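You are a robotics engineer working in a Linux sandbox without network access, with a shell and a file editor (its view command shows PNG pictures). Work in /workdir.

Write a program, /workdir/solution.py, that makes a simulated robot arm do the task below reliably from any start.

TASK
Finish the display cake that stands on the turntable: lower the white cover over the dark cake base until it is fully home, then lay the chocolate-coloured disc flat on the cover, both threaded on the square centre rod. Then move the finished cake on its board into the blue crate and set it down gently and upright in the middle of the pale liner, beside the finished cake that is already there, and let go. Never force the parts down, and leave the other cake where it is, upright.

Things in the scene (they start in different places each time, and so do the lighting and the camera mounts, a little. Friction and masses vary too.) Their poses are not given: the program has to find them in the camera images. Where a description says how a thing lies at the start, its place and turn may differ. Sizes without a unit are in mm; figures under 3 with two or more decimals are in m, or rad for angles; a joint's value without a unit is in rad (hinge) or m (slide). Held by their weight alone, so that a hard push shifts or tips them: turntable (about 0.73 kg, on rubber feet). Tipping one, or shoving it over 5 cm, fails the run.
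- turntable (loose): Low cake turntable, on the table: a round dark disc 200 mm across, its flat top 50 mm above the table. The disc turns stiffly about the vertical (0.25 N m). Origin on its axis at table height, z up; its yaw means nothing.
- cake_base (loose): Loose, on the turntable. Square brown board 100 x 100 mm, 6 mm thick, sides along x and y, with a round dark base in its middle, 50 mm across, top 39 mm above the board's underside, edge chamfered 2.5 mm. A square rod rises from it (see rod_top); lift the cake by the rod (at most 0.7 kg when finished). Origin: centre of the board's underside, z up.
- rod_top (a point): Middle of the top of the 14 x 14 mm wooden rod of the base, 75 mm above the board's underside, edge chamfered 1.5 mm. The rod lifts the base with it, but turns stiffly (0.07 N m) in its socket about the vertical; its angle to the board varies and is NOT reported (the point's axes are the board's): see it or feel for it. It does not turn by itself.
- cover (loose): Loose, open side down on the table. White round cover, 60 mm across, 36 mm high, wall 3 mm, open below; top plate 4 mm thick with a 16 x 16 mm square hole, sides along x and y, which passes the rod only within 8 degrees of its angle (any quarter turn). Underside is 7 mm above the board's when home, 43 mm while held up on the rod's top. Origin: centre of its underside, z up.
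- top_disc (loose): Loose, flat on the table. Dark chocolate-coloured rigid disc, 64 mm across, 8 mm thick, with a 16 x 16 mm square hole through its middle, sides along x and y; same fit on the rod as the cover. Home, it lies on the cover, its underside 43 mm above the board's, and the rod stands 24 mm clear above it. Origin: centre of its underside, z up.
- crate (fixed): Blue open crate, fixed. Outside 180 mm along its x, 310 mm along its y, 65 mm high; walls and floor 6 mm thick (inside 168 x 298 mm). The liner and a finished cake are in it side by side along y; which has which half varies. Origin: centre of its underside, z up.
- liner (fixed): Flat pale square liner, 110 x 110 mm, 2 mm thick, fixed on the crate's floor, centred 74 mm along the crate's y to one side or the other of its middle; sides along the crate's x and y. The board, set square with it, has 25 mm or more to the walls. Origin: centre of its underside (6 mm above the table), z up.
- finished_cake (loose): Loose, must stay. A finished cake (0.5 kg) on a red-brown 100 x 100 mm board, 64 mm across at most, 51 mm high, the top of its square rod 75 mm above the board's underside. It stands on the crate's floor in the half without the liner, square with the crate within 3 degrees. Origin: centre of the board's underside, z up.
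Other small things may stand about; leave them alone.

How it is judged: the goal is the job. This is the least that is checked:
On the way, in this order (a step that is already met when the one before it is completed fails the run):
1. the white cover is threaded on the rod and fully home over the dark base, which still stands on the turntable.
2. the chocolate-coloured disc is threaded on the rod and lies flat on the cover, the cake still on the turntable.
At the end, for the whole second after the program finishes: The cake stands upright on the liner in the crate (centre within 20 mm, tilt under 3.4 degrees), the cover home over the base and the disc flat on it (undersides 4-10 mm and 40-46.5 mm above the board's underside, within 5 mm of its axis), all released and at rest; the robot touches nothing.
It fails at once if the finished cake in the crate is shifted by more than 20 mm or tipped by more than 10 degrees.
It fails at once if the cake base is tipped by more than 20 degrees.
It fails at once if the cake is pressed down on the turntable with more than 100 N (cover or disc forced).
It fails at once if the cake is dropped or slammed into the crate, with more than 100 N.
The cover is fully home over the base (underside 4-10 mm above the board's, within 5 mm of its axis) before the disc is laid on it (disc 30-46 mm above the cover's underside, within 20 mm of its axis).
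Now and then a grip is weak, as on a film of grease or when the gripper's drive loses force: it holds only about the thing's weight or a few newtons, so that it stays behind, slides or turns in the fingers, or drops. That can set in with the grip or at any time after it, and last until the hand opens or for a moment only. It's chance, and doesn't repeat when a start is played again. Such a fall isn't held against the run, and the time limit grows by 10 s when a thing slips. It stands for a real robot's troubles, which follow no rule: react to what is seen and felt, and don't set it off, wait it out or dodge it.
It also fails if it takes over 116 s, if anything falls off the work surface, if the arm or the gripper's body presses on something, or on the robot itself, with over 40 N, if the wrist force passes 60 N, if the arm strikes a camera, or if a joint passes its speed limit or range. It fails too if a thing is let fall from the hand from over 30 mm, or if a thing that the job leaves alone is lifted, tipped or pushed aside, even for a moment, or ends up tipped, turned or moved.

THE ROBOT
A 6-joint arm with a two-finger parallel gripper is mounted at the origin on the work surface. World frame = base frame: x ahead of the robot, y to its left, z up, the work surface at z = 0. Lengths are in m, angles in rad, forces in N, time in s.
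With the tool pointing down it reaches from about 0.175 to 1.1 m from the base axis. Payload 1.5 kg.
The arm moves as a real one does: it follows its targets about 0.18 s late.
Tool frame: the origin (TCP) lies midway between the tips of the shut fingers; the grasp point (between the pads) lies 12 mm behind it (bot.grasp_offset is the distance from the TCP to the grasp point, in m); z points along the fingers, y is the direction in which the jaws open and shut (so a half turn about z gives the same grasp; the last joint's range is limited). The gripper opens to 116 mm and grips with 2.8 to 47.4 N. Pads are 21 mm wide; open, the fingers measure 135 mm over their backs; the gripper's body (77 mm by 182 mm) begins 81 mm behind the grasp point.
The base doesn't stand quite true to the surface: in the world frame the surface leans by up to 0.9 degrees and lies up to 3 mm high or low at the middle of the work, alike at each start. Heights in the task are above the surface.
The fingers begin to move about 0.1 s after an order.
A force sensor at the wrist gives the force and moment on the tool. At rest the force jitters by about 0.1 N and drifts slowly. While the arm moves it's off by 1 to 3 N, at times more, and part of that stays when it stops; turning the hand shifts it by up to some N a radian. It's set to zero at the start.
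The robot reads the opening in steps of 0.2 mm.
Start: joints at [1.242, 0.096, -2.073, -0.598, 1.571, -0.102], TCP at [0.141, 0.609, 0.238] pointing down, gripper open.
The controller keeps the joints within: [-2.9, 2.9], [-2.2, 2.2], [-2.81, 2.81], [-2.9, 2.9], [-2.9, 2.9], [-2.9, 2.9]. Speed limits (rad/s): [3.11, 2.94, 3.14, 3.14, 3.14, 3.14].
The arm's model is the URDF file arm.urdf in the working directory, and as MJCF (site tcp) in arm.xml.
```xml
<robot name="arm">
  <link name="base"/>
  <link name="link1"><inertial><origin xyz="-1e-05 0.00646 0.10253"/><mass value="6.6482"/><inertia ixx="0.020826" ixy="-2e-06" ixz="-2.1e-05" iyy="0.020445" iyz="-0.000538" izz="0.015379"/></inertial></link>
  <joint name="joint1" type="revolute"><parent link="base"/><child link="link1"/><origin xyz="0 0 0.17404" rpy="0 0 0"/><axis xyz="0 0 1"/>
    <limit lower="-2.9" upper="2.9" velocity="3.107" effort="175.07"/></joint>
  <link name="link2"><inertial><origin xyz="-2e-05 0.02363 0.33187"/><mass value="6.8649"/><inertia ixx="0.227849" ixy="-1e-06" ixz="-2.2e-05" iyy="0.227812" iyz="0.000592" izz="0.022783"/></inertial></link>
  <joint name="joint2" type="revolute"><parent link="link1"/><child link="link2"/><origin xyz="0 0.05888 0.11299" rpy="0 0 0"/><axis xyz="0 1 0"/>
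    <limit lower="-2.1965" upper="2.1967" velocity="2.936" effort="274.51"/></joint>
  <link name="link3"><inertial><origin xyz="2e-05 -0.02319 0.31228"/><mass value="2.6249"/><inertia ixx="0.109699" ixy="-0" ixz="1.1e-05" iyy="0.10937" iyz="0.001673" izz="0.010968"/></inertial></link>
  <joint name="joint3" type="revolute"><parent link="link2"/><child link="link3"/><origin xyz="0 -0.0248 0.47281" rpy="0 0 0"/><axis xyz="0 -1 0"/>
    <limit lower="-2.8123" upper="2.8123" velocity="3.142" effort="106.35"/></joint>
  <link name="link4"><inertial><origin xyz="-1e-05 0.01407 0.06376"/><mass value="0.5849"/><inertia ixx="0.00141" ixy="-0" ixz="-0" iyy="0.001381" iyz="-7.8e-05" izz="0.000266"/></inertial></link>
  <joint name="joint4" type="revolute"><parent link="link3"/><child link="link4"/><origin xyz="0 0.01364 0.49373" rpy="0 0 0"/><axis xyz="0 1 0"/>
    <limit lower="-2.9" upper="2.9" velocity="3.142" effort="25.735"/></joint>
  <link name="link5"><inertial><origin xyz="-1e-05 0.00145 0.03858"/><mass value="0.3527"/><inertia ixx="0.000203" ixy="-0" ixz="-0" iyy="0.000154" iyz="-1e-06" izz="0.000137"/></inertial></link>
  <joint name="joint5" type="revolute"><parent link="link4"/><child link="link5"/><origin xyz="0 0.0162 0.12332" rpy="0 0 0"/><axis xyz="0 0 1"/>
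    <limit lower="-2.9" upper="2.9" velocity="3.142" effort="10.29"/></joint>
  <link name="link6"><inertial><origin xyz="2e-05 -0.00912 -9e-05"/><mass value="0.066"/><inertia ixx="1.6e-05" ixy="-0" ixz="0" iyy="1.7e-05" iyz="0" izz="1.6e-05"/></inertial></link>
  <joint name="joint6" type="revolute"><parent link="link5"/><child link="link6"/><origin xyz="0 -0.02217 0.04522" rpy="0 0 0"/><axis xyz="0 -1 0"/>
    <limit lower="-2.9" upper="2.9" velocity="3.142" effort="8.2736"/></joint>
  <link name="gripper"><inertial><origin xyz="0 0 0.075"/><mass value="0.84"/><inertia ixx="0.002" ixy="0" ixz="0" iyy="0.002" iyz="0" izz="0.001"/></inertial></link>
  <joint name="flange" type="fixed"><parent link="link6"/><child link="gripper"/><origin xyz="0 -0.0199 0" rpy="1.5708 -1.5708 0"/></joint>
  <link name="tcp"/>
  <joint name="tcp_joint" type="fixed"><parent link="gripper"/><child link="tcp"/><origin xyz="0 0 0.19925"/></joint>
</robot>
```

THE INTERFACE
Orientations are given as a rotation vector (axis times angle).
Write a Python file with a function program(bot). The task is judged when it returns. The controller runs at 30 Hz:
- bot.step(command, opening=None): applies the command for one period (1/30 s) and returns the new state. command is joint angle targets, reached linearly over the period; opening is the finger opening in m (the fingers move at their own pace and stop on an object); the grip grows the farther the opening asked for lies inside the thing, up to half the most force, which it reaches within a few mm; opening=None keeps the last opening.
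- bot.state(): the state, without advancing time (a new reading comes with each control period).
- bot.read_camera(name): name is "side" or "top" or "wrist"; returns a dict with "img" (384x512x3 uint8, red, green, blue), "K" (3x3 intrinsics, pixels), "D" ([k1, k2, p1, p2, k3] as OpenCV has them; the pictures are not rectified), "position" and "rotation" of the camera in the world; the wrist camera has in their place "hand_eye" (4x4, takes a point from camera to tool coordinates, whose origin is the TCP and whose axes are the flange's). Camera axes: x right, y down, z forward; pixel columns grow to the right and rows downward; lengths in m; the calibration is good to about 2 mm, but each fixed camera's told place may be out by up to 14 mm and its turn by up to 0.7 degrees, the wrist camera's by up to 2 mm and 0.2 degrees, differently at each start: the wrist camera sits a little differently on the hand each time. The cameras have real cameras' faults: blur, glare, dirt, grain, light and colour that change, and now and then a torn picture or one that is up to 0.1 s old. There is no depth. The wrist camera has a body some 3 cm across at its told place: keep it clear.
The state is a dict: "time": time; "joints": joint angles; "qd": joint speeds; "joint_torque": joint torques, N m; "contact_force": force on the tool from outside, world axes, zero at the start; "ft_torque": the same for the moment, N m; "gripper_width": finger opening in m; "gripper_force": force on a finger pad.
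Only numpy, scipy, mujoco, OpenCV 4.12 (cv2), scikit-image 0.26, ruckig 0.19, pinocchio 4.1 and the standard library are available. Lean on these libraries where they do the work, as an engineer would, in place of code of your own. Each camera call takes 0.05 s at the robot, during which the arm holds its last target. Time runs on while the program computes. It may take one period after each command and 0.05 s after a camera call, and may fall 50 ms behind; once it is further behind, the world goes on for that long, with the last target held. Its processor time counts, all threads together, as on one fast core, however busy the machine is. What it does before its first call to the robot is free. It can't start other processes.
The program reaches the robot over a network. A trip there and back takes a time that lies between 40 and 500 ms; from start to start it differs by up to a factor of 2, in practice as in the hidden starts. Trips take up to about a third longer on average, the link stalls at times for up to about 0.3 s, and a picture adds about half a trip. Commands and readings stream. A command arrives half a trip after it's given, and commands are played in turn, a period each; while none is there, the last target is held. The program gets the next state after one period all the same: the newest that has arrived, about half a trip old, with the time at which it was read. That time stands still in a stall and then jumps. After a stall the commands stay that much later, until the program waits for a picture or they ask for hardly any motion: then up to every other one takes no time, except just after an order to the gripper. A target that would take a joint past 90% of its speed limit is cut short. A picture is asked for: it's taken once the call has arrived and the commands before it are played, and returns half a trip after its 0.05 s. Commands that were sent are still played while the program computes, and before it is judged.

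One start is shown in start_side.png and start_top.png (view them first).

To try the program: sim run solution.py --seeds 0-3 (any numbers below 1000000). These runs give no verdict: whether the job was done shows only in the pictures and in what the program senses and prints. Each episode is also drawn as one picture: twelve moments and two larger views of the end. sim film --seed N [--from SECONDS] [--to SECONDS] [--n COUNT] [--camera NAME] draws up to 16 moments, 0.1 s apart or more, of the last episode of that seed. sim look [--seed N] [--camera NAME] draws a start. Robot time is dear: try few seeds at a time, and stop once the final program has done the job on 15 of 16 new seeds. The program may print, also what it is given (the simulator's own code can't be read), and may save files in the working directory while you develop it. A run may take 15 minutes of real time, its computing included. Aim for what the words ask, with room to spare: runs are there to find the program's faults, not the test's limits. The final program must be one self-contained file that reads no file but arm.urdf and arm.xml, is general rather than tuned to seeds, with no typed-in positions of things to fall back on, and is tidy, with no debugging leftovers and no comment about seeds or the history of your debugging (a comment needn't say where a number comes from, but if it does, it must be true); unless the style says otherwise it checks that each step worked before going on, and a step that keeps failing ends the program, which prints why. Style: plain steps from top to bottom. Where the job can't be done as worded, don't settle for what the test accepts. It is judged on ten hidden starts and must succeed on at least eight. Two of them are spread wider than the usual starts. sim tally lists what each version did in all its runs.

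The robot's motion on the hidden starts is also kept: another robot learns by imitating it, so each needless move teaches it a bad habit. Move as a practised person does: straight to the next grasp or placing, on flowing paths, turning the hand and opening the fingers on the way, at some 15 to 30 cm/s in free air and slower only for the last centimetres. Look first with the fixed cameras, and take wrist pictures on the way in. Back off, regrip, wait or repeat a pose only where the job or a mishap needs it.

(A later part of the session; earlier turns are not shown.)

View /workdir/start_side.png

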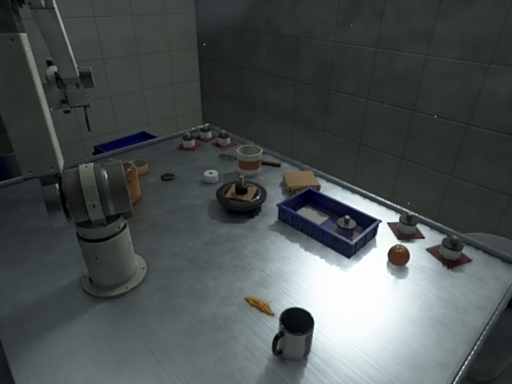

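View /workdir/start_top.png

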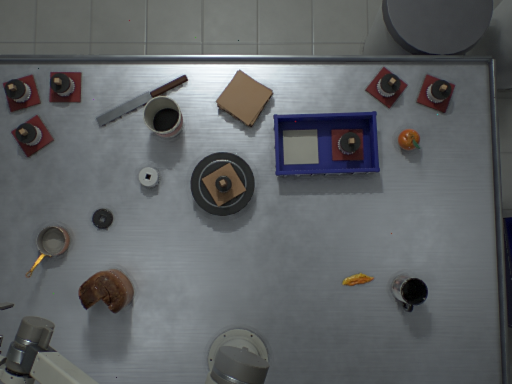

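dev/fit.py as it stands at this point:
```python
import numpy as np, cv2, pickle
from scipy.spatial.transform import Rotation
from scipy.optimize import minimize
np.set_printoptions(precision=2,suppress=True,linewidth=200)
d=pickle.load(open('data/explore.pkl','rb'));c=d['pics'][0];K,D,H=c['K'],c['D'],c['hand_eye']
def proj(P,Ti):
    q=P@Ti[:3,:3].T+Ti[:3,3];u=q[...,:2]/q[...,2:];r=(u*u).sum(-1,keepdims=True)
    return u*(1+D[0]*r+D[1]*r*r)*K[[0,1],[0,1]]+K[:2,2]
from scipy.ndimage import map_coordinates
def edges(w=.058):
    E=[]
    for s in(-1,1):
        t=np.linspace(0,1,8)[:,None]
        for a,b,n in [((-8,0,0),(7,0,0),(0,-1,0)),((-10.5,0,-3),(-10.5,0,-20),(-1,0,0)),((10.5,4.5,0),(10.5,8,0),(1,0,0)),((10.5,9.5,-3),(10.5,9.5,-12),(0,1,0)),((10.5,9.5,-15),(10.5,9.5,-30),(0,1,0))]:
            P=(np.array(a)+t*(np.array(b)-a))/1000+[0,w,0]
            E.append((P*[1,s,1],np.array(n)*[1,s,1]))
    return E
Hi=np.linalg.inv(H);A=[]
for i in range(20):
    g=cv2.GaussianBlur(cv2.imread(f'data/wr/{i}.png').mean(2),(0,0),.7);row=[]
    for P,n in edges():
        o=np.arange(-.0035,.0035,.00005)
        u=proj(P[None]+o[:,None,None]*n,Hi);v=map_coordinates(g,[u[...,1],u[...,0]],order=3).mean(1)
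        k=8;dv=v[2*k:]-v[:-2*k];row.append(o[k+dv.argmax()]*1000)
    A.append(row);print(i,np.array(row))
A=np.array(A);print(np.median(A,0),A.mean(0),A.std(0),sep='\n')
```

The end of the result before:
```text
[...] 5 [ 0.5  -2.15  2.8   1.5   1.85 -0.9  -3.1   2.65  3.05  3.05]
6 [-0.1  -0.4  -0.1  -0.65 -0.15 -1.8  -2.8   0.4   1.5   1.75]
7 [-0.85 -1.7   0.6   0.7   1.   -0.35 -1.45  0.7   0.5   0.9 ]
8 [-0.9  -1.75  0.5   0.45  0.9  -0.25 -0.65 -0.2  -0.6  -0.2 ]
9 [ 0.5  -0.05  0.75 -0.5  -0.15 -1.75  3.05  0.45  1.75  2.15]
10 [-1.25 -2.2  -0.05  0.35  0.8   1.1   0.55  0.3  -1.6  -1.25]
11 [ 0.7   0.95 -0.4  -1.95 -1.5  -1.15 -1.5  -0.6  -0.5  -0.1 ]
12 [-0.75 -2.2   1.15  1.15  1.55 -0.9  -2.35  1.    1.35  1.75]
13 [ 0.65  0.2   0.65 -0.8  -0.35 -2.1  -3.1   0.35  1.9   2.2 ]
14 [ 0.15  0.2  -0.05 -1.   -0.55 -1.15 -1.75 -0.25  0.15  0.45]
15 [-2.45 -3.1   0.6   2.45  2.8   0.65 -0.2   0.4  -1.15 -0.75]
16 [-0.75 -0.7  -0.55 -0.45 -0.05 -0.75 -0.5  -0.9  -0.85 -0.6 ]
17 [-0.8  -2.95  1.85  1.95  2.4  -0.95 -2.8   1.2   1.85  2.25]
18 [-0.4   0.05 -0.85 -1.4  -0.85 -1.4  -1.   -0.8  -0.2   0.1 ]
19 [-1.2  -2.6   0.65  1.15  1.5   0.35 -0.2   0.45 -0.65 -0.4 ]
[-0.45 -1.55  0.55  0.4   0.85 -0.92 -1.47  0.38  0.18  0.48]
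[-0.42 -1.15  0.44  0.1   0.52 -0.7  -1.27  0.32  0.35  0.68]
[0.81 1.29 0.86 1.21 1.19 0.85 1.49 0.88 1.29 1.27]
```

```bash
cd /workdir; cat > dev/vision.py <<'E'
import numpy as np, cv2
from scipy.spatial.transform import Rotation
cv2.setNumThreads(1)
MM=.001
QUARTER=np.pi/2
def transform(rotation, position):
    T = np.eye(4)
    T[:3, :3], T[:3, 3] = rotation, position
    return T
TABLE = transform(Rotation.from_rotvec([0.0109, 0.0012, 0]).as_matrix(), [0, 0, 0])

def edge(a, b, normal, count, sign, wall=0.0):
    rows = np.zeros((count, 8))
    rows[:, :3], rows[:, 3:6] = np.linspace(a, b, count), normal
    rows[:, 6:] = sign, wall
    return rows
def square(side, z, sign, wall=0.0, hole=False, count=5):
    rows = []
    for n in np.array([[1, 0, 0], [0, 1, 0], [-1, 0, 0], [0, -1, 0]]):
        middle, along = n * side / 2 + [0, 0, z], np.cross(n, [0, 0, 0.36 * side])
        rows.append(edge(middle - along, middle + along, -n if hole else n, count, sign, wall))
    return np.vstack(rows)
def circle(radius, z, sign, wall=0.0, count=20):
    a = np.arange(count) * 2 * np.pi / count
    n = np.c_[np.cos(a), np.sin(a), np.zeros(count)]
    return np.c_[n * radius + [0, 0, z], n, np.full(count, sign), np.full(count, wall)]
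def grid(centre,reach,step):
    axes=[c+s*np.arange(-round(r/s),round(r/s)+1) for c,r,s in zip(centre,reach,step)]
    return np.stack(np.meshgrid(*axes),-1).reshape(-1,4)
GREY=(1/3,1/3,1/3)
class View:
    def __init__(self,img,K,D,T):
        self.img,self.K,self.D,self.T=img,K,D,T
    def pixels(self,P):
        q=(P-self.T[:3,3].astype('f4'))@self.T[:3,:3].astype('f4')
        x,y=q[...,0]/q[...,2],q[...,1]/q[...,2];r=x*x+y*y
        k=1+r*(float(self.D[0])+float(self.D[1])*r)
        (fx,_,cx),(_,fy,cy)=self.K[:2].tolist()
        return x*k*fx+cx,y*k*fy+cy
    def contrast(self,g,outline,poses,gap):
        o=outline.astype('f4');p=poses.astype('f4')[:,None]
        c,s=np.cos(p[...,3]),np.sin(p[...,3])
        P=np.stack([c*o[:,0]-s*o[:,1],s*o[:,0]+c*o[:,1],0*c+o[:,2]],-1)+p[...,:3]
        N=np.stack([c*o[:,3]-s*o[:,4],s*o[:,3]+c*o[:,4],0*c+o[:,5]],-1)
        P[...,2]-=o[:,7]*(((self.T[:3,3].astype('f4')-P)*N).sum(-1)>0)
        a,b=[cv2.remap(g,*self.pixels(P+k*N),cv2.INTER_LINEAR,borderMode=cv2.BORDER_REPLICATE) for k in(-gap,gap)]
        d=(a-b)/(a+b+30)
        return np.where(o[:,6]==0,.7*abs(d),d*o[:,6])
    def fit(self,outline,guess,reach,step,turn=np.pi/4,rise=0,colour=GREY):
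        g=cv2.GaussianBlur(cv2.transform(self.img.astype('f4'),np.array([colour])),(0,0),.7)
        best=np.array(guess,float);radius=np.hypot(*outline[:,:2].T).min()
        px=np.linalg.norm(self.T[:3,3]-best[:3]-[0,0,outline[0,2]])/self.K[0,0]
        span=np.array([reach,reach,rise,turn]);steps=np.array([step,step,step,1.3*step/radius])
        while True:
            poses=grid(best,span,steps)
            c=self.contrast(g,outline,poses,max(float(steps[0]),float(px)*.8))
            best=poses[(c/np.sqrt(abs(c)+.02)).sum(1).argmax()]
            if steps[0]<.15*px:break
            span=steps*(span>0)*1.2; steps=steps*.4
        c=self.contrast(g,outline,best[None],float(1.2*px))[0]
        return best,c
def fingers(w):
    rows=[]
    for a,b,n,k in [((-8,.55,0),(7,.55,0),(0,-1,0),12),((-10,.55,-3),(-10,.55,-20),(-1,0,0),6),((10.85,4.5,0),(10.85,8,0),(1,0,0),6),((10.85,9.5,-3),(10.85,9.85,-30),(0,1,0),10)]:
        e=edge(np.array(a)*MM+[0,w/2,0],np.array(b)*MM+[0,w/2,0],n,k,-1)
        rows+=[e,e*[1,-1,1,1,-1,1,1,1]]
    return np.vstack(rows)
COVER=np.vstack([circle(.030,.036,0),square(.016,.036,1,.004,True)])
DISC=np.vstack([circle(.032,.008,-1,.008),square(.016,.008,-1,.008,True)])
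BOARD=square(.1,.006,1,.006,count=8)
ROD=square(.014,.0735,1,.034)
if __name__=='__main__':
    import pickle,time
    np.set_printoptions(precision=2,suppress=True,linewidth=200)
    d=pickle.load(open('data/explore.pkl','rb'));c=d['pics'][0];H=c['hand_eye']
    for i in range(20):
        v=View(cv2.imread(f'data/wr/{i}.png')[...,::-1].copy(),c['K'],c['D'],H);t=time.time()
        b,q=v.fit(fingers(.116),[0,0,0,0],.004,.001,0,.003);print(i,b*1000,(q>.03).mean(),time.time()-t)
    for c in d['pics'][:6]:
        b,q=View(c['img'],c['K'],c['D'],H).fit(fingers(.116),[0,0,0,0],.004,.001,0,.003);print(b*1000,(q>.03).mean())
    for e in(0*b,b):
      H2=H.copy();H2[:3,3]-=e[:3]
      for c in d['pics'][:6]:
        v=View(c['img'],c['K'],c['D'],np.linalg.inv(TABLE)@c['T']@H2);n=c['name'];t=time.time()
        if n=='rod':
            p,q=v.fit(BOARD,[*d['o']['tt'][0],.05,0],.04,.004);r,q2=v.fit(ROD,p,.003,.001);print('   rod',r*[1e3,1e3,1e3,57.3],(q2>.03).mean())
            print('   z',v.fit(BOARD,p,.002,.001,.03,.005)[0]*1e3)
        else: p,q=v.fit(dict(cover=COVER,disc=DISC)[n],[*d['o'][n][0],0,0],.036,.002)
        print(n,p*[1e3,1e3,1e3,57.3],(q>.03).mean(),time.time()-t)
E
python dev/vision.py
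```

```text
0 [-0.76  0.7  -0.64  0.  ] 0.9117647058823529 0.01939845085144043
1 [-0.54 -1.06 -0.34  0.  ] 1.0 0.015654325485229492
2 [-1.16  0.6   0.22  0.  ] 0.9117647058823529 0.014755487442016602
3 [ 0.66  0.3  -1.36  0.  ] 1.0 0.015841245651245117
4 [0.6  0.24 1.1  0.  ] 1.0 0.015030145645141602
5 [2.   0.7  0.44 0.  ] 1.0 0.0152587890625
6 [ 0.16  0.9  -1.95  0.  ] 1.0 0.015722274780273438
7 [ 0.3  -0.16 -1.24  0.  ] 1.0 0.01643228530883789
8 [-0.3  -0.46 -0.57  0.  ] 1.0 0.01585531234741211
9 [ 0.34  1.   -0.7   0.  ] 0.9117647058823529 0.015954971313476562
10 [-0.7  -1.    0.39  0.  ] 1.0 0.01603221893310547
11 [-1.3   0.84  0.21  0.  ] 1.0 0.015016794204711914
12 [ 0.78 -0.06 -1.54  0.  ] 1.0 0.017008304595947266
13 [ 0.46  1.3  -1.26  0.  ] 1.0 0.01633310317993164
14 [-0.6   0.6  -0.67  0.  ] 1.0 0.016466140747070312
15 [ 0.4  -1.7  -1.56  0.  ] 1.0 0.01646900177001953
16 [-0.84 -0.1  -1.16  0.  ] 1.0 0.016190290451049805
17 [ 1.54 -0.16 -1.57  0.  ] 0.9852941176470589 0.017249345779418945
18 [-0.94  0.46 -1.38  0.  ] 1.0 0.017023563385009766
19 [-0.13 -0.82 -0.21  0.  ] 1.0 0.015488624572753906
[-0.84  0.76 -0.92  0.  ] 1.0
[-0.7   0.82 -0.84  0.  ] 1.0
[-0.78  0.7  -0.73  0.  ] 1.0
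[-0.7   0.76 -0.45  0.  ] 1.0
[-0.74  0.7  -0.69  0.  ] 0.9264705882352942
[-0.76  0.84 -1.06  0.  ] 1.0
cover [680.54 194.8    0.   -33.97] 0.875 0.06618118286132812
cover [679.87 195.2    0.   -31.58] 0.7 0.06507158279418945
disc [382.27 294.26   0.   -30.99] 0.925 0.07685017585754395
disc [383.68 294.     0.   -30.24] 0.925 0.05750083923339844
   rod [471.37 -83.2   50.     6.83] 1.0
   z [471.06 -83.1   50.19  89.55]
rod [471.06 -83.2   50.     5.13] 1.0 0.1004326343536377
   rod [469.25 -82.51  50.     9.31] 1.0
   z [469.62 -82.82  50.16  88.23]
rod [469.62 -82.82  50.     5.06] 1.0 0.09819269180297852
cover [680.94 195.87   0.   -33.97] 0.9 0.06162381172180176
cover [681.2  194.99   0.   -31.58] 0.7 0.07351827621459961
disc [383.46 294.61   0.   -30.99] 0.925 0.07046937942504883
disc [383.14 294.86   0.   -25.48] 1.0 0.07448124885559082
   rod [470.88 -82.13  50.     6.91] 1.0
   z [470.48 -82.08  49.18  89.22]
rod [470.64 -81.98  50.     5.21] 1.0 0.11631321907043457
   rod [470.23 -83.27  50.     8.86] 1.0
   z [470.47 -83.45  49.03  89.72]
rod [470.54 -83.51  50.     5.28] 1.0 0.09024214744567871
```

```bash
cd /workdir; sed -i 's|d=(a-b)/(a+b+30)|d=(a-b)/200|; s|hole=False, count=5|hole=False, count=8|; s|0.36 \* side|0.4 * side|; s|wall=0.0, count=20|wall=0.0, count=24|' dev/vision.py; python dev/vision.py
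```

```text
0 [-0.82  0.78 -0.24  0.  ] 0.9117647058823529 0.01978611946105957
1 [-0.54 -1.06  0.17  0.  ] 1.0 0.014579296112060547
2 [-1.24  0.6   0.86  0.  ] 0.8970588235294118 0.01746058464050293
3 [ 0.4   0.24 -0.53  0.  ] 1.0 0.016274452209472656
4 [0.7  0.24 1.84 0.  ] 1.0 0.018135547637939453
5 [1.9  0.76 1.19 0.  ] 1.0 0.016846895217895508
6 [ 0.14  0.84 -1.05  0.  ] 1.0 0.019133567810058594
7 [ 0.24 -0.16 -0.03  0.  ] 1.0 0.01852703094482422
8 [-0.24 -0.4  -0.13  0.  ] 1.0 0.019414186477661133
9 [ 0.34  1.1  -0.22  0.  ] 0.9117647058823529 0.01739192008972168
10 [-0.76 -1.    1.46  0.  ] 1.0 0.01804184913635254
11 [-1.22  0.94  0.95  0.  ] 1.0 0.01700568199157715
12 [ 0.9   0.06 -0.87  0.  ] 1.0 0.017589569091796875
13 [ 0.3   1.34 -0.57  0.  ] 1.0 0.016663074493408203
14 [-0.6   0.66  0.01  0.  ] 1.0 0.018680334091186523
15 [ 0.46 -1.66 -0.97  0.  ] 1.0 0.019241809844970703
16 [-0.84 -0.06 -0.54  0.  ] 1.0 0.017050981521606445
17 [ 1.54  0.   -0.87  0.  ] 0.9558823529411765 0.0201568603515625
18 [-0.9  0.5 -1.1  0. ] 1.0 0.016619443893432617
19 [-0.06 -0.84  0.4   0.  ] 1.0 0.021039485931396484
[-0.84  0.82 -0.16  0.  ] 1.0
[-0.76  0.84 -0.27  0.  ] 1.0
[-0.84  0.7  -0.26  0.  ] 1.0
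[-0.82  0.84  0.06  0.  ] 1.0
[-0.84  0.82 -0.16  0.  ] 0.9411764705882353
[-0.76  0.84 -0.37  0.  ] 1.0
cover [680.61 194.67   0.   -32.56] 0.9642857142857143 0.11494016647338867
cover [679.87 195.33   0.   -32.56] 0.7857142857142857 0.0972902774810791
disc [382.14 294.45   0.   -29.16] 0.8928571428571429 0.08739900588989258
disc [383.68 294.     0.   -24.72] 0.9107142857142857 0.09102058410644531
   rod [471.28 -83.22  50.     7.04] 1.0
   z [470.99 -83.2   48.5   91.75]
rod [471.22 -83.04  50.     5.35] 0.96875 0.10363221168518066
   rod [469.3  -82.62  50.    10.37] 1.0
   z [469.58 -82.72  48.63  91.09]
rod [469.74 -82.82  50.     5.12] 1.0 0.09219932556152344
cover [680.88 195.81   0.   -32.56] 0.9642857142857143 0.07816457748413086
cover [681.07 195.07   0.   -32.56] 0.7857142857142857 0.08318448066711426
disc [383.33 294.8    0.   -29.6 ] 0.8928571428571429 0.08491301536560059
disc [382.88 294.93   0.   -24.87] 0.9107142857142857 0.08853626251220703
   rod [470.8  -82.16  50.     7.04] 1.0
   z [470.54 -82.14  48.08  91.75]
rod [470.64 -81.98  50.     5.35] 0.96875 0.10781002044677734
   rod [470.26 -83.37  50.     9.69] 1.0
   z [470.48 -83.37  48.19  91.09]
rod [470.64 -83.46  50.     5.12] 1.0 0.1106865406036377
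```

```bash
cd /workdir; cat > dev/t2.py <<'E'
import sys;sys.path.insert(0,'dev')
from vision import *
import pickle
def overlay(v,items,centre,half=22,f=12):
    u,w=v.pixels(np.array(centre,'f4'));x0,y0=int(u)-half,int(w)-half
    im=cv2.resize(v.img[y0:y0+2*half,x0:x0+2*half,::-1],None,fx=f,fy=f,interpolation=cv2.INTER_CUBIC)
    for o,p in items:
        R=Rotation.from_rotvec([0,0,p[3]]).as_matrix();P=o[:,:3]@R.T+p[:3];N=o[:,3:6]@R.T
        P[:,2]-=o[:,7]*(((v.T[:3,3]-P)*N).sum(1)>0)
        for a,b in zip(*v.pixels(P)): cv2.circle(im,(int((a-x0+.5)*f),int((b-y0+.5)*f)),2,(0,0,255),-1)
    return im
d=pickle.load(open('data/explore.pkl','rb'));H=d['pics'][0]['hand_eye'].copy();H[:3,3]-=[-.0008,.0008,-.0002];a=[]
for c in d['pics'][:6]:
    v=View(c['img'],c['K'],c['D'],np.linalg.inv(TABLE)@c['T']@H);n=c['name']
    if n=='rod':
        p,q=v.fit(BOARD,[*d['o']['tt'][0],.05,0],.04,.004);o=ROD;p,q2=v.fit(ROD,p,.003,.001)
    else: o=dict(cover=COVER,disc=DISC)[n];p,q=v.fit(o,[*d['o'][n][0],0,0],.036,.002)
    a.append(overlay(v,[(o,p)],p[:3]+[0,0,o[0,2]]))
cv2.imwrite('dev/m0.png',np.vstack([np.hstack(a[3*r:3*r+3]) for r in range(2)]))
E
python dev/t2.py
```

View /workdir/dev/m0.png

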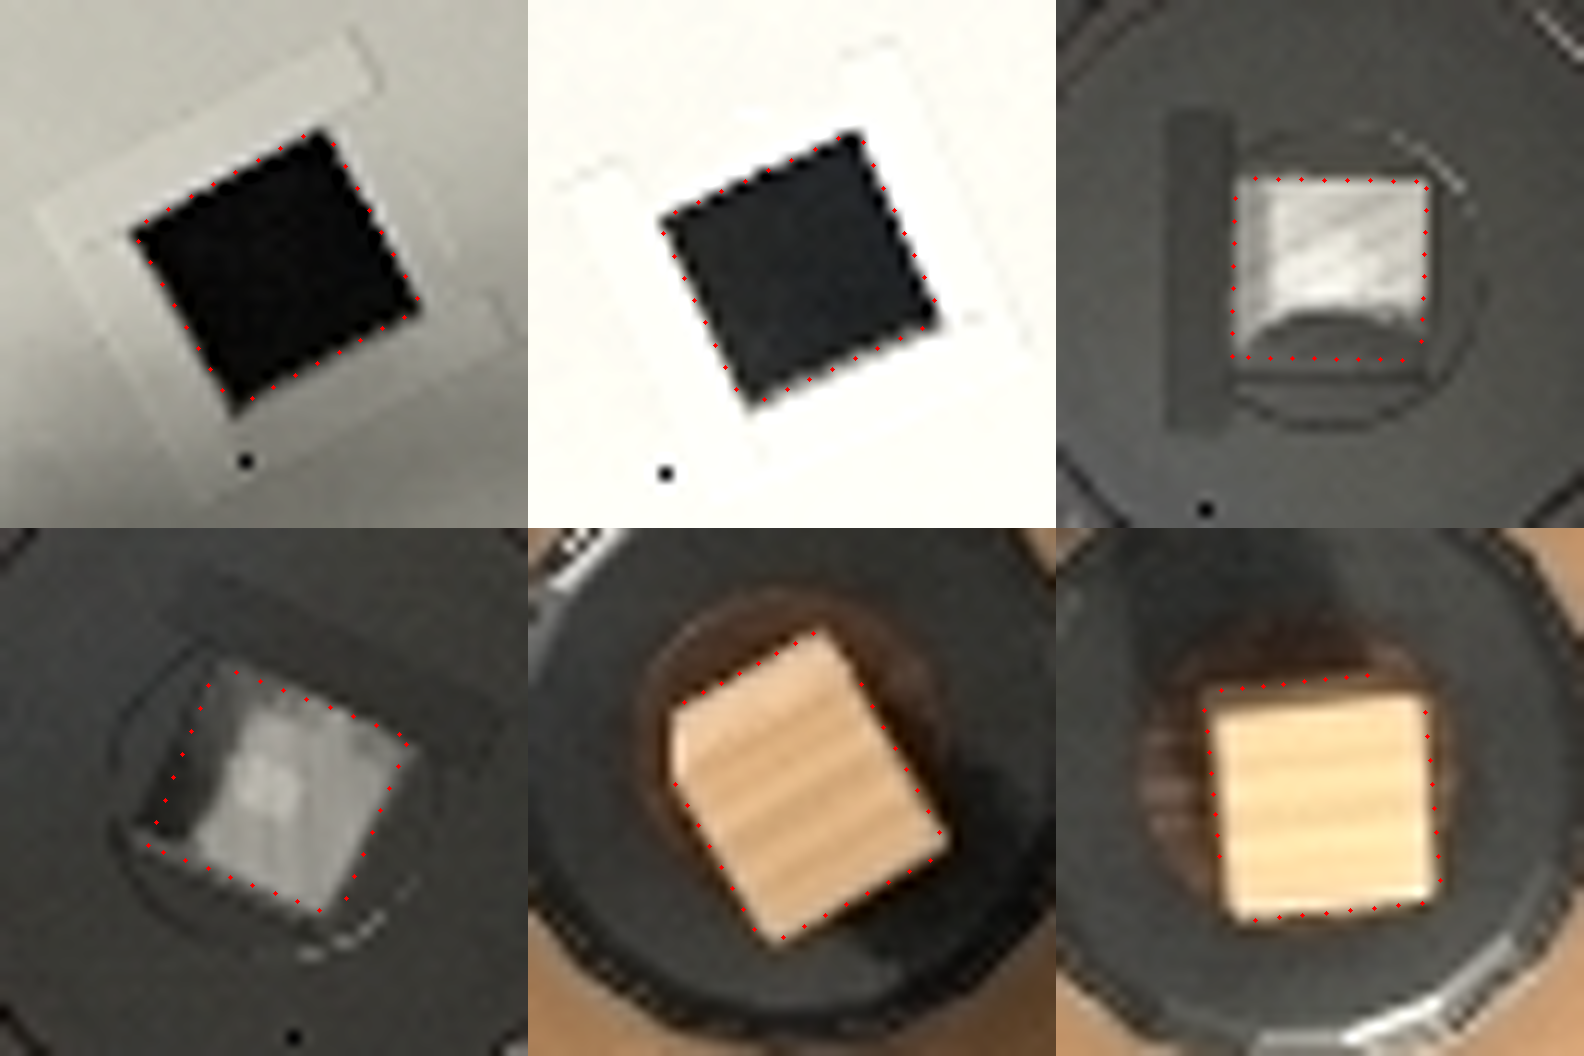

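```bash
cd /workdir; cat > solution.py <<'E'
"""Thread the cover and the disc on the cake's rod, then set the cake on the crate's liner.

Poses are arrays (x, y, z, yaw) in the table frame, whose z = 0 plane is the work surface.
The hand always points down; its yaw is the heading of the side that carries the camera.
"""
from collections import namedtuple

import cv2
import mujoco
import numpy as np
from scipy.spatial.transform import Rotation

cv2.setNumThreads(1)

MM = 0.001
QUARTER = np.pi / 2
PERIOD = 1 / 30
TRIES = 4

# The lean of the work surface in the world frame, measured by touching it at four places.
TABLE = np.eye(4)
TABLE[:3, :3] = Rotation.from_rotvec([0.0109, 0.0012, 0.0]).as_matrix()

# Heights above the surface ...
TURNTABLE_TOP, CRATE_TOP, LINER_TOP = 50 * MM, 65 * MM, 8 * MM
# ... and above the board's underside.
BOARD_TOP, ROD_TOP, ROD_GRIP = 6 * MM, 75 * MM, 55 * MM
CAMERA_AHEAD = 70 * MM  # a thing this far ahead of the fingers is right below the wrist camera

FAST, NEAR, CREEP = 0.26, 0.10, 0.025  # m/s: free air, close to things, into contact
TURN_RATE = 1.7  # rad/s

GREY, RED, GREEN, BLUE = (1 / 3, 1 / 3, 1 / 3), (1, 0, 0), (0, 1, 0), (0, 0, 1)
BLUENESS = (-0.5, -0.5, 1)


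class Failure(Exception):
    """A step that cannot be completed."""


def up(height):
    return np.array([0.0, 0.0, height, 0.0])


def at_height(pose, z):
    return np.array([pose[0], pose[1], z, pose[3]])


def compose(pose, local):
    """The pose that `local`, given in the frame of `pose`, has in the table frame."""
    c, s = np.cos(pose[3]), np.sin(pose[3])
    return pose + np.array([c * local[0] - s * local[1], s * local[0] + c * local[1], *local[2:]])


def relative(pose, other):
    """`other` in the frame of `pose`."""
    return compose(np.array([0, 0, 0, -pose[3]]), other - pose * [1, 1, 1, 0])


def short_of(pose, distance):
    return compose(pose, [-distance, 0, 0, 0])


def distance(a, b):
    return np.hypot(a[0] - b[0], a[1] - b[1])


def heading(a, b):
    return np.arctan2(b[1] - a[1], b[0] - a[0])


def wrap(angle, period=QUARTER):
    return (angle + period / 2) % period - period / 2


# ------------------------------------------------------------------ outlines of the things
# An outline has one row per edge point: position (3), outward normal (3), sign (1: the thing
# is lighter than what is beside it, -1: darker, 0: either) and the height of the wall below it.

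def edge(start, end, normal, sign, wall=0.0, count=8):
    return np.c_[np.linspace(start, end, count), np.tile([*normal, sign, wall], (count, 1))]


def rectangle(size, z, sign, wall=0.0, hole=False):
    half = np.append(np.broadcast_to(size, 2) / 2, 0)
    sides = []
    for normal in np.array([[1, 0, 0], [0, 1, 0], [-1, 0, 0], [0, -1, 0]]):
        middle, along = normal * half + [0, 0, z], 0.8 * np.cross(normal, [0, 0, 1]) * half
        sides.append(edge(middle - along, middle + along, -normal if hole else normal, sign, wall))
    return np.vstack(sides)


def circle(radius, z, sign, wall=0.0, count=24):
    angle = np.arange(count) * 2 * np.pi / count
    normal = np.c_[np.cos(angle), np.sin(angle), np.zeros(count)]
    return np.c_[radius * normal + [0, 0, z], normal, np.tile([sign, wall], (count, 1))]


def finger_outline(opening):
    """The fingertips' silhouette in the tool frame (figures in mm, fitted to wrist pictures)."""
    finger = np.vstack([edge((-8, 0.55, 0), (7, 0.55, 0), (0, -1, 0), -1, count=12),
                        edge((-10, 0.55, -3), (-10, 0.55, -20), (-1, 0, 0), -1, count=6),
                        edge((10.85, 4.5, 0), (10.85, 8, 0), (1, 0, 0), -1, count=6),
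                        edge((10.85, 9.5, -3), (10.85, 9.85, -30), (0, 1, 0), -1, count=10)])
    finger[:, :3] = finger[:, :3] * MM + [0, opening / 2, 0]
    return np.vstack([finger, finger * [1, -1, 1, 1, -1, 1, 1, 1]])


BOARD = rectangle(100 * MM, BOARD_TOP, 1, wall=BOARD_TOP)
BARE_ROD = rectangle(14 * MM, ROD_TOP, 1, wall=36 * MM)
ROD_IN_COVER = rectangle(14 * MM, ROD_TOP, -1, wall=32 * MM)
ROD_IN_DISC = rectangle(14 * MM, ROD_TOP, 1, wall=24 * MM)
CRATE = rectangle((180 * MM, 310 * MM), CRATE_TOP, 1, wall=CRATE_TOP)
LINER = rectangle(110 * MM, 0.0, 1)

# grip: fingertips above the part's underside. entry, home: its underside above the board's when
# the hole meets the rod's top, and when it is fully down.
Part = namedtuple("Part", "name width height grip entry home outline")
COVER = Part("cover", 60 * MM, 36 * MM, 14 * MM, 43 * MM, 7 * MM,
             np.vstack([circle(30 * MM, 36 * MM, 0),
                        rectangle(16 * MM, 36 * MM, 1, wall=4 * MM, hole=True)]))
DISC = Part("disc", 64 * MM, 8 * MM, 1.5 * MM, 75 * MM, 43 * MM,
            np.vstack([circle(32 * MM, 8 * MM, -1, wall=8 * MM),
                       rectangle(16 * MM, 8 * MM, -1, wall=8 * MM, hole=True)]))


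# ------------------------------------------------------------------ pictures

Fit = namedtuple("Fit", "pose support strength")


class View:
    """A picture together with the pose (4 x 4) of the camera that took it."""

    def __init__(self, shot, camera):
        self.image, self.K, self.D = shot["img"].astype("f4"), shot["K"], shot["D"]
        self.camera, self.eye = camera, camera[:3, 3].astype("f4")

    def channel(self, colour):
        return cv2.GaussianBlur(cv2.transform(self.image, np.array([colour], "f4")), (0, 0), 0.7)

    def sample(self, channel, points):
        """The channel's values where a 2-D array of points appears."""
        ray = (points.astype("f4") - self.eye) @ self.camera[:3, :3].astype("f4")
        x, y = ray[..., 0] / ray[..., 2], ray[..., 1] / ray[..., 2]
        r2 = x * x + y * y
        lens = 1 + r2 * (float(self.D[0]) + float(self.D[1]) * r2)
        (fx, _, cx), (_, fy, cy) = self.K[:2].tolist()
        return cv2.remap(channel, fx * lens * x + cx, fy * lens * y + cy, cv2.INTER_LINEAR,
                         borderMode=cv2.BORDER_REPLICATE)

    def place(self, outline, poses):
        """Silhouette points and normals at each pose, and how wide the wall below each looks."""
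        x, y, z, nx, ny, nz, _, wall = outline.astype("f4").T
        poses = poses.astype("f4")[:, None]
        c, s = np.cos(poses[..., 3]), np.sin(poses[..., 3])
        points = np.stack([c * x - s * y, s * x + c * y, z + 0 * c], -1) + poses[..., :3]
        normals = np.stack([c * nx - s * ny, s * nx + c * ny, nz + 0 * c], -1)
        sight = self.eye - points
        facing = np.einsum("ijk,ijk->ij", sight, normals) / np.abs(sight[..., 2])
        points[..., 2] -= wall * (facing > 0)
        return points, normals, wall * facing

    def contrast(self, channel, outline, poses, gap):
        points, normals, _ = self.place(outline, poses)
        rise = (self.sample(channel, points - float(gap) * normals)
                - self.sample(channel, points + float(gap) * normals))
        sign = outline[:, 6].astype("f4")
        return np.where(sign == 0, 0.7 * np.abs(rise), sign * rise)

    def fit(self, outline, guess, reach, step, turn=QUARTER / 2, rise=0.0, colour=GREY):
        """Search, coarse to fine, for the pose near `guess` where the outline lies on edges.

        reach, rise and turn bound the search. The support is the share of points on an edge.
        """
        channel = self.channel(colour)
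        pose, weight = np.array(guess, float), np.ones(len(outline))
        pixel = np.linalg.norm(self.eye - pose[:3] - [0, 0, outline[0, 2]]) / self.K[0, 0]
        spans = np.array([reach, reach, rise, turn])
        steps = step * np.array([1, 1, 1, 1.3 / np.hypot(*outline[:, :2].T).min()])
        while steps[0] > 0.06 * pixel:
            axes = [s * np.arange(-n, n + 1) for s, n in zip(steps, np.ceil(spans / steps))]
            poses = pose + np.stack(np.meshgrid(*axes), -1).reshape(-1, 4)
            contrast = np.vstack([self.contrast(channel, outline, batch, max(steps[0], 0.8 * pixel))
                                  for batch in np.array_split(poses, 1 + len(poses) // 2000)])
            pose = poses[(contrast / np.sqrt(np.abs(contrast) + 4) @ weight).argmax()]
            # An edge whose wall is in sight is blurred by that wall's shading: trust it less.
            weight = np.where(self.place(outline, pose[None])[2][0] > 1.5 * pixel, 0.3, 1.0)
            spans, steps = 1.1 * steps * (spans > 0), 0.4 * steps
        contrast = self.contrast(channel, outline, pose[None], 1.2 * pixel)[0]
        return Fit(pose, np.average(contrast > 6, weights=weight), np.average(contrast, weights=weight))


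class Overhead:
    """Finds the things, to a couple of centimetres, in a picture from the top camera."""
    CELL = 2 * MM

    def __init__(self, bot):
        shot = bot.read_camera("top")
        camera = np.eye(4)
        camera[:3, :3] = Rotation.from_rotvec(shot["rotation"]).as_matrix()
        camera[:3, 3] = shot["position"]
        self.view = View(shot, TABLE.T @ camera)
        self.xy = np.meshgrid(np.arange(0.2, 0.86, self.CELL), np.arange(-0.6, 0.6, self.CELL))

    def plan(self, z, colour=GREY):
        """The work area as a map, true to scale for things at height z."""
        points = np.dstack([*self.xy, np.full_like(self.xy[0], z)])
        return self.view.sample(self.view.channel(colour), points)

    def around(self, plan, radius, count=16):
        """For every cell, the map's values on a circle about it."""
        shifts = np.rint(circle(radius / self.CELL, 0, 0, count=count)[:, :2]).astype(int)
        return np.stack([np.roll(plan, shift, (0, 1)) for shift in shifts])

    def ring(self, plan, inner, outer):
        """For every cell, the mean and the spread of the map on a ring about it."""
        cells = np.arange(-int(outer / self.CELL), int(outer / self.CELL) + 1) * self.CELL
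        radius = np.hypot(*np.meshgrid(cells, cells))
        kernel = ((radius >= inner) & (radius <= outer)).astype("f4")
        mean, square = (cv2.filter2D(p, -1, kernel / kernel.sum()) for p in (plan, plan * plan))
        return mean, np.sqrt(np.maximum(square - mean * mean, 0))

    def peak(self, score, z, least, name):
        best = score.argmax()
        if score.flat[best] < least:
            raise Failure(f"the top camera does not show the {name}")
        return np.array([self.xy[0].flat[best], self.xy[1].flat[best], z, 0.0])

    def turntable(self):
        plan = self.plan(TURNTABLE_TOP)
        inside, outside = self.around(plan, 94 * MM, 24), self.around(plan, 106 * MM, 24)
        rim = np.clip(8 * (outside - inside) / (outside + inside + 20), -1, 1).mean(0)
        return self.peak(rim, TURNTABLE_TOP, 0.5, "turntable")

    def board(self, turntable):
        return self.view.fit(BOARD, turntable, 32 * MM, 4 * MM, colour=RED).pose

    def liner(self):
        blue = self.ring(self.plan(CRATE_TOP, BLUENESS), 0, 90 * MM)[0]
        guess = self.peak(blue - np.median(blue), 0.0, 3, "crate")
        crate = self.view.fit(CRATE, guess, 0.108, 12 * MM, turn=QUARTER, colour=BLUENESS).pose
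        halves = [compose(crate, [0, side * 74 * MM, LINER_TOP, 0]) for side in (-1, 1)]
        fits = [self.view.fit(LINER, half, 4 * MM, 2 * MM, turn=0, colour=GREEN) for half in halves]
        return max(fits, key=lambda fit: fit.support * fit.strength).pose

    def part(self, part):
        """The cover is an even ring with a dark hole; the disc a dark ring with the table
        showing both in it and around it."""
        plan = self.plan(part.height, GREEN)
        hole = self.ring(plan, 0, 5 * MM)[0]
        top, spread = self.ring(plan, 15 * MM, 25 * MM)
        if part is COVER:
            contrast = top - hole
        else:
            contrast = np.minimum(hole, np.sort(self.around(plan, 42 * MM), 0)[5]) - top
        score = contrast / (spread + 0.02 * np.maximum(top, hole) + 1)
        return self.peak(score, 0.0, 2, part.name)

    def clutter(self, pose):
        """How many edges lie where the fingers and the gripper's body would come down."""
        plan = np.log(self.plan(10 * MM) + 10)
        edges = np.hypot(*np.gradient(plan)) > 0.03
        dx, dy = self.xy[0] - pose[0], self.xy[1] - pose[1]
        return dx, dy, edges


# ------------------------------------------------------------------ the arm

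class Arm:
    def __init__(self, bot):
        self.model = mujoco.MjModel.from_xml_path("arm.xml")
        self.data = mujoco.MjData(self.model)
        self.bot, self.state = bot, bot.state()
        self.joints = np.array(self.state["joints"])
        self.pose = self.measured()  # the last pose asked for
        self.mount_error = np.zeros(3)

    def tool(self, joints):
        """The tool frame (4 x 4) in the table frame."""
        self.data.qpos[:] = joints
        mujoco.mj_kinematics(self.model, self.data)
        tool = np.eye(4)
        tool[:3, :3], tool[:3, 3] = self.data.site_xmat[0].reshape(3, 3), self.data.site_xpos[0]
        return TABLE.T @ tool

    def measured(self):
        joints = self.state["joints"]
        tool, rough_yaw = self.tool(joints), joints[0] - joints[5]
        yaw = rough_yaw + wrap(np.arctan2(tool[1, 0], tool[0, 0]) - rough_yaw, 2 * np.pi)
        return np.append(tool[:3, 3], yaw)

    @property
    def width(self):
        return self.state["gripper_width"]

    @property
    def push(self):
        """Upward force on the hand."""
        return self.state["contact_force"][2]

    def holds(self, width):
        return abs(self.width - width) < 3 * MM and self.state["gripper_force"] > 0.2

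    def step(self, pose, opening=None):
        c, s = np.cos(pose[3]), np.sin(pose[3])
        rotation, jacobian = np.array([[c, s, 0], [s, -c, 0], [0, 0, -1]]), np.zeros((6, 6))
        for _ in range(3):
            tool = self.tool(self.joints)
            mujoco.mj_comPos(self.model, self.data)
            mujoco.mj_jacSite(self.model, self.data, jacobian[:3], jacobian[3:], 0)
            error = np.array([pose[:3] - tool[:3, 3], cv2.Rodrigues(rotation @ tool[:3, :3].T)[0][:, 0]])
            self.joints = self.joints + np.linalg.solve(jacobian, (error @ TABLE[:3, :3].T).ravel())
        self.pose = np.array(pose)
        self.state = self.bot.step(np.clip(self.joints, *self.model.jnt_range.T), opening)

    def move(self, *legs, opening=None, stop=None):
        """One flowing motion through (pose, speed) legs. Returns False if `stop` cut it short."""
        corners = np.array([self.pose] + [pose for pose, _ in legs])
        times = [0.0]
        for change, (_, speed) in zip(np.diff(corners, axis=0), legs):
            duration = max(np.linalg.norm(change[:3]) / speed, abs(change[3]) / TURN_RATE, 1e-6)
            times.append(times[-1] + duration)
        window = np.hanning(17)[1:-1]
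        ticks = np.arange(1 - len(window), times[-1] / PERIOD + len(window)) * PERIOD
        path = np.array([np.convolve(np.interp(ticks, times, axis), window / window.sum(), "valid")
                         for axis in corners.T]).T
        for pose in path:
            velocity = pose - self.pose
            self.step(pose, opening)
            if stop and stop():
                braking = int(np.linalg.norm(velocity[:3]) / PERIOD / 0.04)
                for share in np.linspace(1, 0, braking + 2)[1:-1]:
                    self.step(self.pose + share * velocity)
                return False
        return True

    def hold(self, seconds, until, opening=None):
        """Stay put until a condition is met; False if it was not met in time."""
        for _ in range(round(seconds / PERIOD)):
            self.step(self.pose, opening)
            if until():
                return True
        return False

    def arrived(self, tolerance):
        error = self.measured() - self.pose
        return np.linalg.norm(error[:3]) < tolerance and abs(error[3]) < 15 * tolerance

    def grasp(self, width, squeeze):
        """Close on a thing of known width; True once it is felt between the pads."""
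        self.hold(0.15, lambda: False)
        return self.hold(1.6, lambda: self.holds(width) and self.state["gripper_force"] > 3,
                         opening=width - squeeze)

    def release(self, opening):
        wider = min(self.width + 2 * MM, opening - MM)
        self.hold(1.5, lambda: self.width > wider, opening=opening)

    def shoot(self):
        """A wrist picture, taken with the arm at rest."""
        for _ in range(3):
            self.hold(0.3, lambda: self.arrived(0.5 * MM))
            shot = self.bot.read_camera("wrist")
            self.state = self.bot.state()
            if self.arrived(0.7 * MM):
                break
        return shot

    def look(self):
        shot = self.shoot()
        mount = np.array(shot["hand_eye"])
        mount[:3, 3] -= self.mount_error
        return View(shot, self.tool(self.state["joints"]) @ mount)

    def calibrate_camera(self):
        """The open fingers show how far the wrist camera sits from its told place."""
        for _ in range(TRIES):
            shot = self.shoot()
            fit = View(shot, np.array(shot["hand_eye"])).fit(
                finger_outline(self.width), np.zeros(4), 3 * MM, MM, turn=0, rise=2 * MM)
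            if fit.support > 0.7:
                self.mount_error = fit.pose[:3]
                return
E
cat > dev/ttop.py <<'E'
import sys;sys.path.insert(0,'.')
from solution import *
import time
np.set_printoptions(precision=3,suppress=True,linewidth=200)
class B:
    def __init__(s,i): s.i=i
    def read_camera(s,n): return dict(img=cv2.imread(f'data/top/{s.i}.png')[...,::-1].copy(),K=np.array([[488.384,0,255.16],[0,488.16,190.47],[0,0,1]]),D=np.zeros(5),rotation=[-2.18,2.16,-.1],position=[.365,-.055,1.525])
op=Overhead.peak
def peak(s,score,z,least,name):
    p=op(s,score,z,least,name);m=np.hypot(s.xy[0]-p[0],s.xy[1]-p[1])>.04;t=score*m;b=t.argmax()
    if name in('cover','disc'):info.append('%s %.1f/%.1f (%.2f %.2f)'%(name,score.max(),t.max(),s.xy[0].flat[b],s.xy[1].flat[b]))
    if name=='disc' and t.max()>.6*score.max(): info.append('!!!')
    return p
Overhead.peak=peak
ims=[]
import glob
for i in range(len(glob.glob('data/top/*'))):
    info=[];t=time.time();o=Overhead(B(i));tt=o.turntable();b=o.board(tt);l=o.liner();c=o.part(COVER);d=o.part(DISC)
    if '!!!' in info or i<3:print(i,'%.2f'%(time.time()-t),*info)
    im=o.view.image[...,::-1].astype('u1').copy()
    for ol,p in((BOARD,b),(LINER,l),(circle(.04,.036,0),c),(circle(.04,0,0,count=8),d)):
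        P=o.view.place(ol,p[None])[0][0];Ti=np.linalg.inv(o.view.camera)
        for u in cv2.projectPoints(P@Ti[:3,:3].T+Ti[:3,3],np.zeros(3),np.zeros(3),o.view.K,o.view.D)[0][:,0]: cv2.circle(im,(round(u[0]),round(u[1])),1,(0,255,0),-1)
    ims.append(im[100:280,90:410])
for k in range(len(ims)//40): cv2.imwrite(f'dev/m{k}.png',np.vstack([np.hstack(ims[40*k+5*r:40*k+5*r+5]) for r in range(8)]))
E
python dev/ttop.py
```

```text
0 0.39 cover 20.2/2.6 (0.49 -0.02) disc 11.8/1.8 (0.68 -0.53)
1 0.33 cover 10.5/2.9 (0.68 0.60) disc 7.4/3.8 (0.47 -0.00)
2 0.25 cover 18.5/6.0 (0.82 -0.60) disc 7.5/2.9 (0.63 -0.03)
3 0.23 cover 7.8/2.3 (0.63 0.28) disc 2.8/2.7 (0.48 0.13) !!!
8 0.27 cover 16.9/2.2 (0.69 -0.52) disc 9.7/5.9 (0.86 -0.50) !!!
9 0.23 cover 24.0/3.1 (0.69 -0.17) disc 7.9/6.4 (0.86 0.56) !!!
10 0.22 cover 12.9/5.3 (0.77 0.60) disc 6.9/6.4 (0.41 0.28) !!!
11 0.23 cover 19.4/3.6 (0.80 0.60) disc 5.4/4.0 (0.55 -0.02) !!!
14 0.23 cover 13.1/2.4 (0.85 -0.50) disc 8.2/6.2 (0.86 0.57) !!!
15 0.27 cover 18.7/2.3 (0.86 -0.47) disc 5.6/3.9 (0.55 0.06) !!!
16 0.24 cover 18.5/3.4 (0.81 -0.60) disc 6.6/6.1 (0.86 0.56) !!!
17 0.28 cover 19.2/2.0 (0.24 -0.38) disc 9.0/6.1 (0.86 -0.49) !!!
18 0.27 cover 24.8/4.6 (0.68 0.60) disc 11.0/8.2 (0.59 0.37) !!!
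20 0.25 cover 12.7/1.9 (0.50 -0.45) disc 7.7/5.6 (0.85 -0.48) !!!
21 0.25 cover 19.3/4.3 (0.71 0.60) disc 2.8/2.1 (0.67 0.13) !!!
25 0.26 cover 18.5/2.3 (0.76 -0.04) disc 7.9/6.1 (0.86 0.58) !!!
30 0.24 cover 16.7/2.9 (0.84 -0.60) disc 6.2/5.0 (0.86 -0.50) !!!
31 0.24 cover 18.7/2.2 (0.72 0.40) disc 5.0/4.5 (0.44 0.36) !!!
32 0.27 cover 5.4/5.0 (0.82 -0.60) disc 3.0/2.0 (0.83 0.54) !!!
34 0.44 cover 16.1/2.9 (0.66 0.60) disc 7.5/6.9 (0.83 0.54) !!!
35 0.32 cover 13.0/2.1 (0.25 -0.40) disc 5.6/4.6 (0.51 -0.05) !!!
37 0.34 cover 8.3/4.8 (0.66 0.60) disc 4.1/3.3 (0.43 0.40) !!!
50 0.35 cover 16.8/3.4 (0.79 0.60) disc 9.7/6.1 (0.51 0.30) !!!
51 0.35 cover 16.9/2.3 (0.27 -0.42) disc 7.2/6.1 (0.86 -0.49) !!!
52 0.30 cover 17.1/2.0 (0.74 -0.06) disc 10.3/7.3 (0.52 0.24) !!!
54 0.26 cover 14.8/2.6 (0.25 -0.42) disc 5.8/4.4 (0.59 -0.02) !!!
55 0.25 cover 8.3/2.2 (0.24 -0.35) disc 5.4/3.9 (0.51 0.06) !!!
56 0.24 cover 19.9/2.1 (0.68 -0.08) disc 7.5/7.5 (0.86 -0.49) !!!
57 0.25 cover 10.2/2.2 (0.69 0.60) disc 8.6/6.2 (0.86 -0.50) !!!
61 0.26 cover 20.0/2.7 (0.75 0.37) disc 10.8/6.9 (0.49 0.20) !!!
62 0.30 cover 18.6/2.5 (0.23 -0.39) disc 7.4/7.0 (0.54 0.28) !!!
64 0.33 cover 17.5/5.9 (0.67 0.60) disc 9.2/6.9 (0.51 0.22) !!!
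65 0.30 cover 13.7/5.2 (0.69 0.60) disc 4.4/4.4 (0.46 0.13) !!!
69 0.33 cover 18.1/2.1 (0.72 0.46) disc 4.7/3.5 (0.54 -0.05) !!!
72 0.31 cover 11.3/5.2 (0.83 0.60) disc 4.1/3.2 (0.46 0.08) !!!
73 0.35 cover 19.0/4.6 (0.81 -0.60) disc 3.7/3.2 (0.62 0.22) !!!
```

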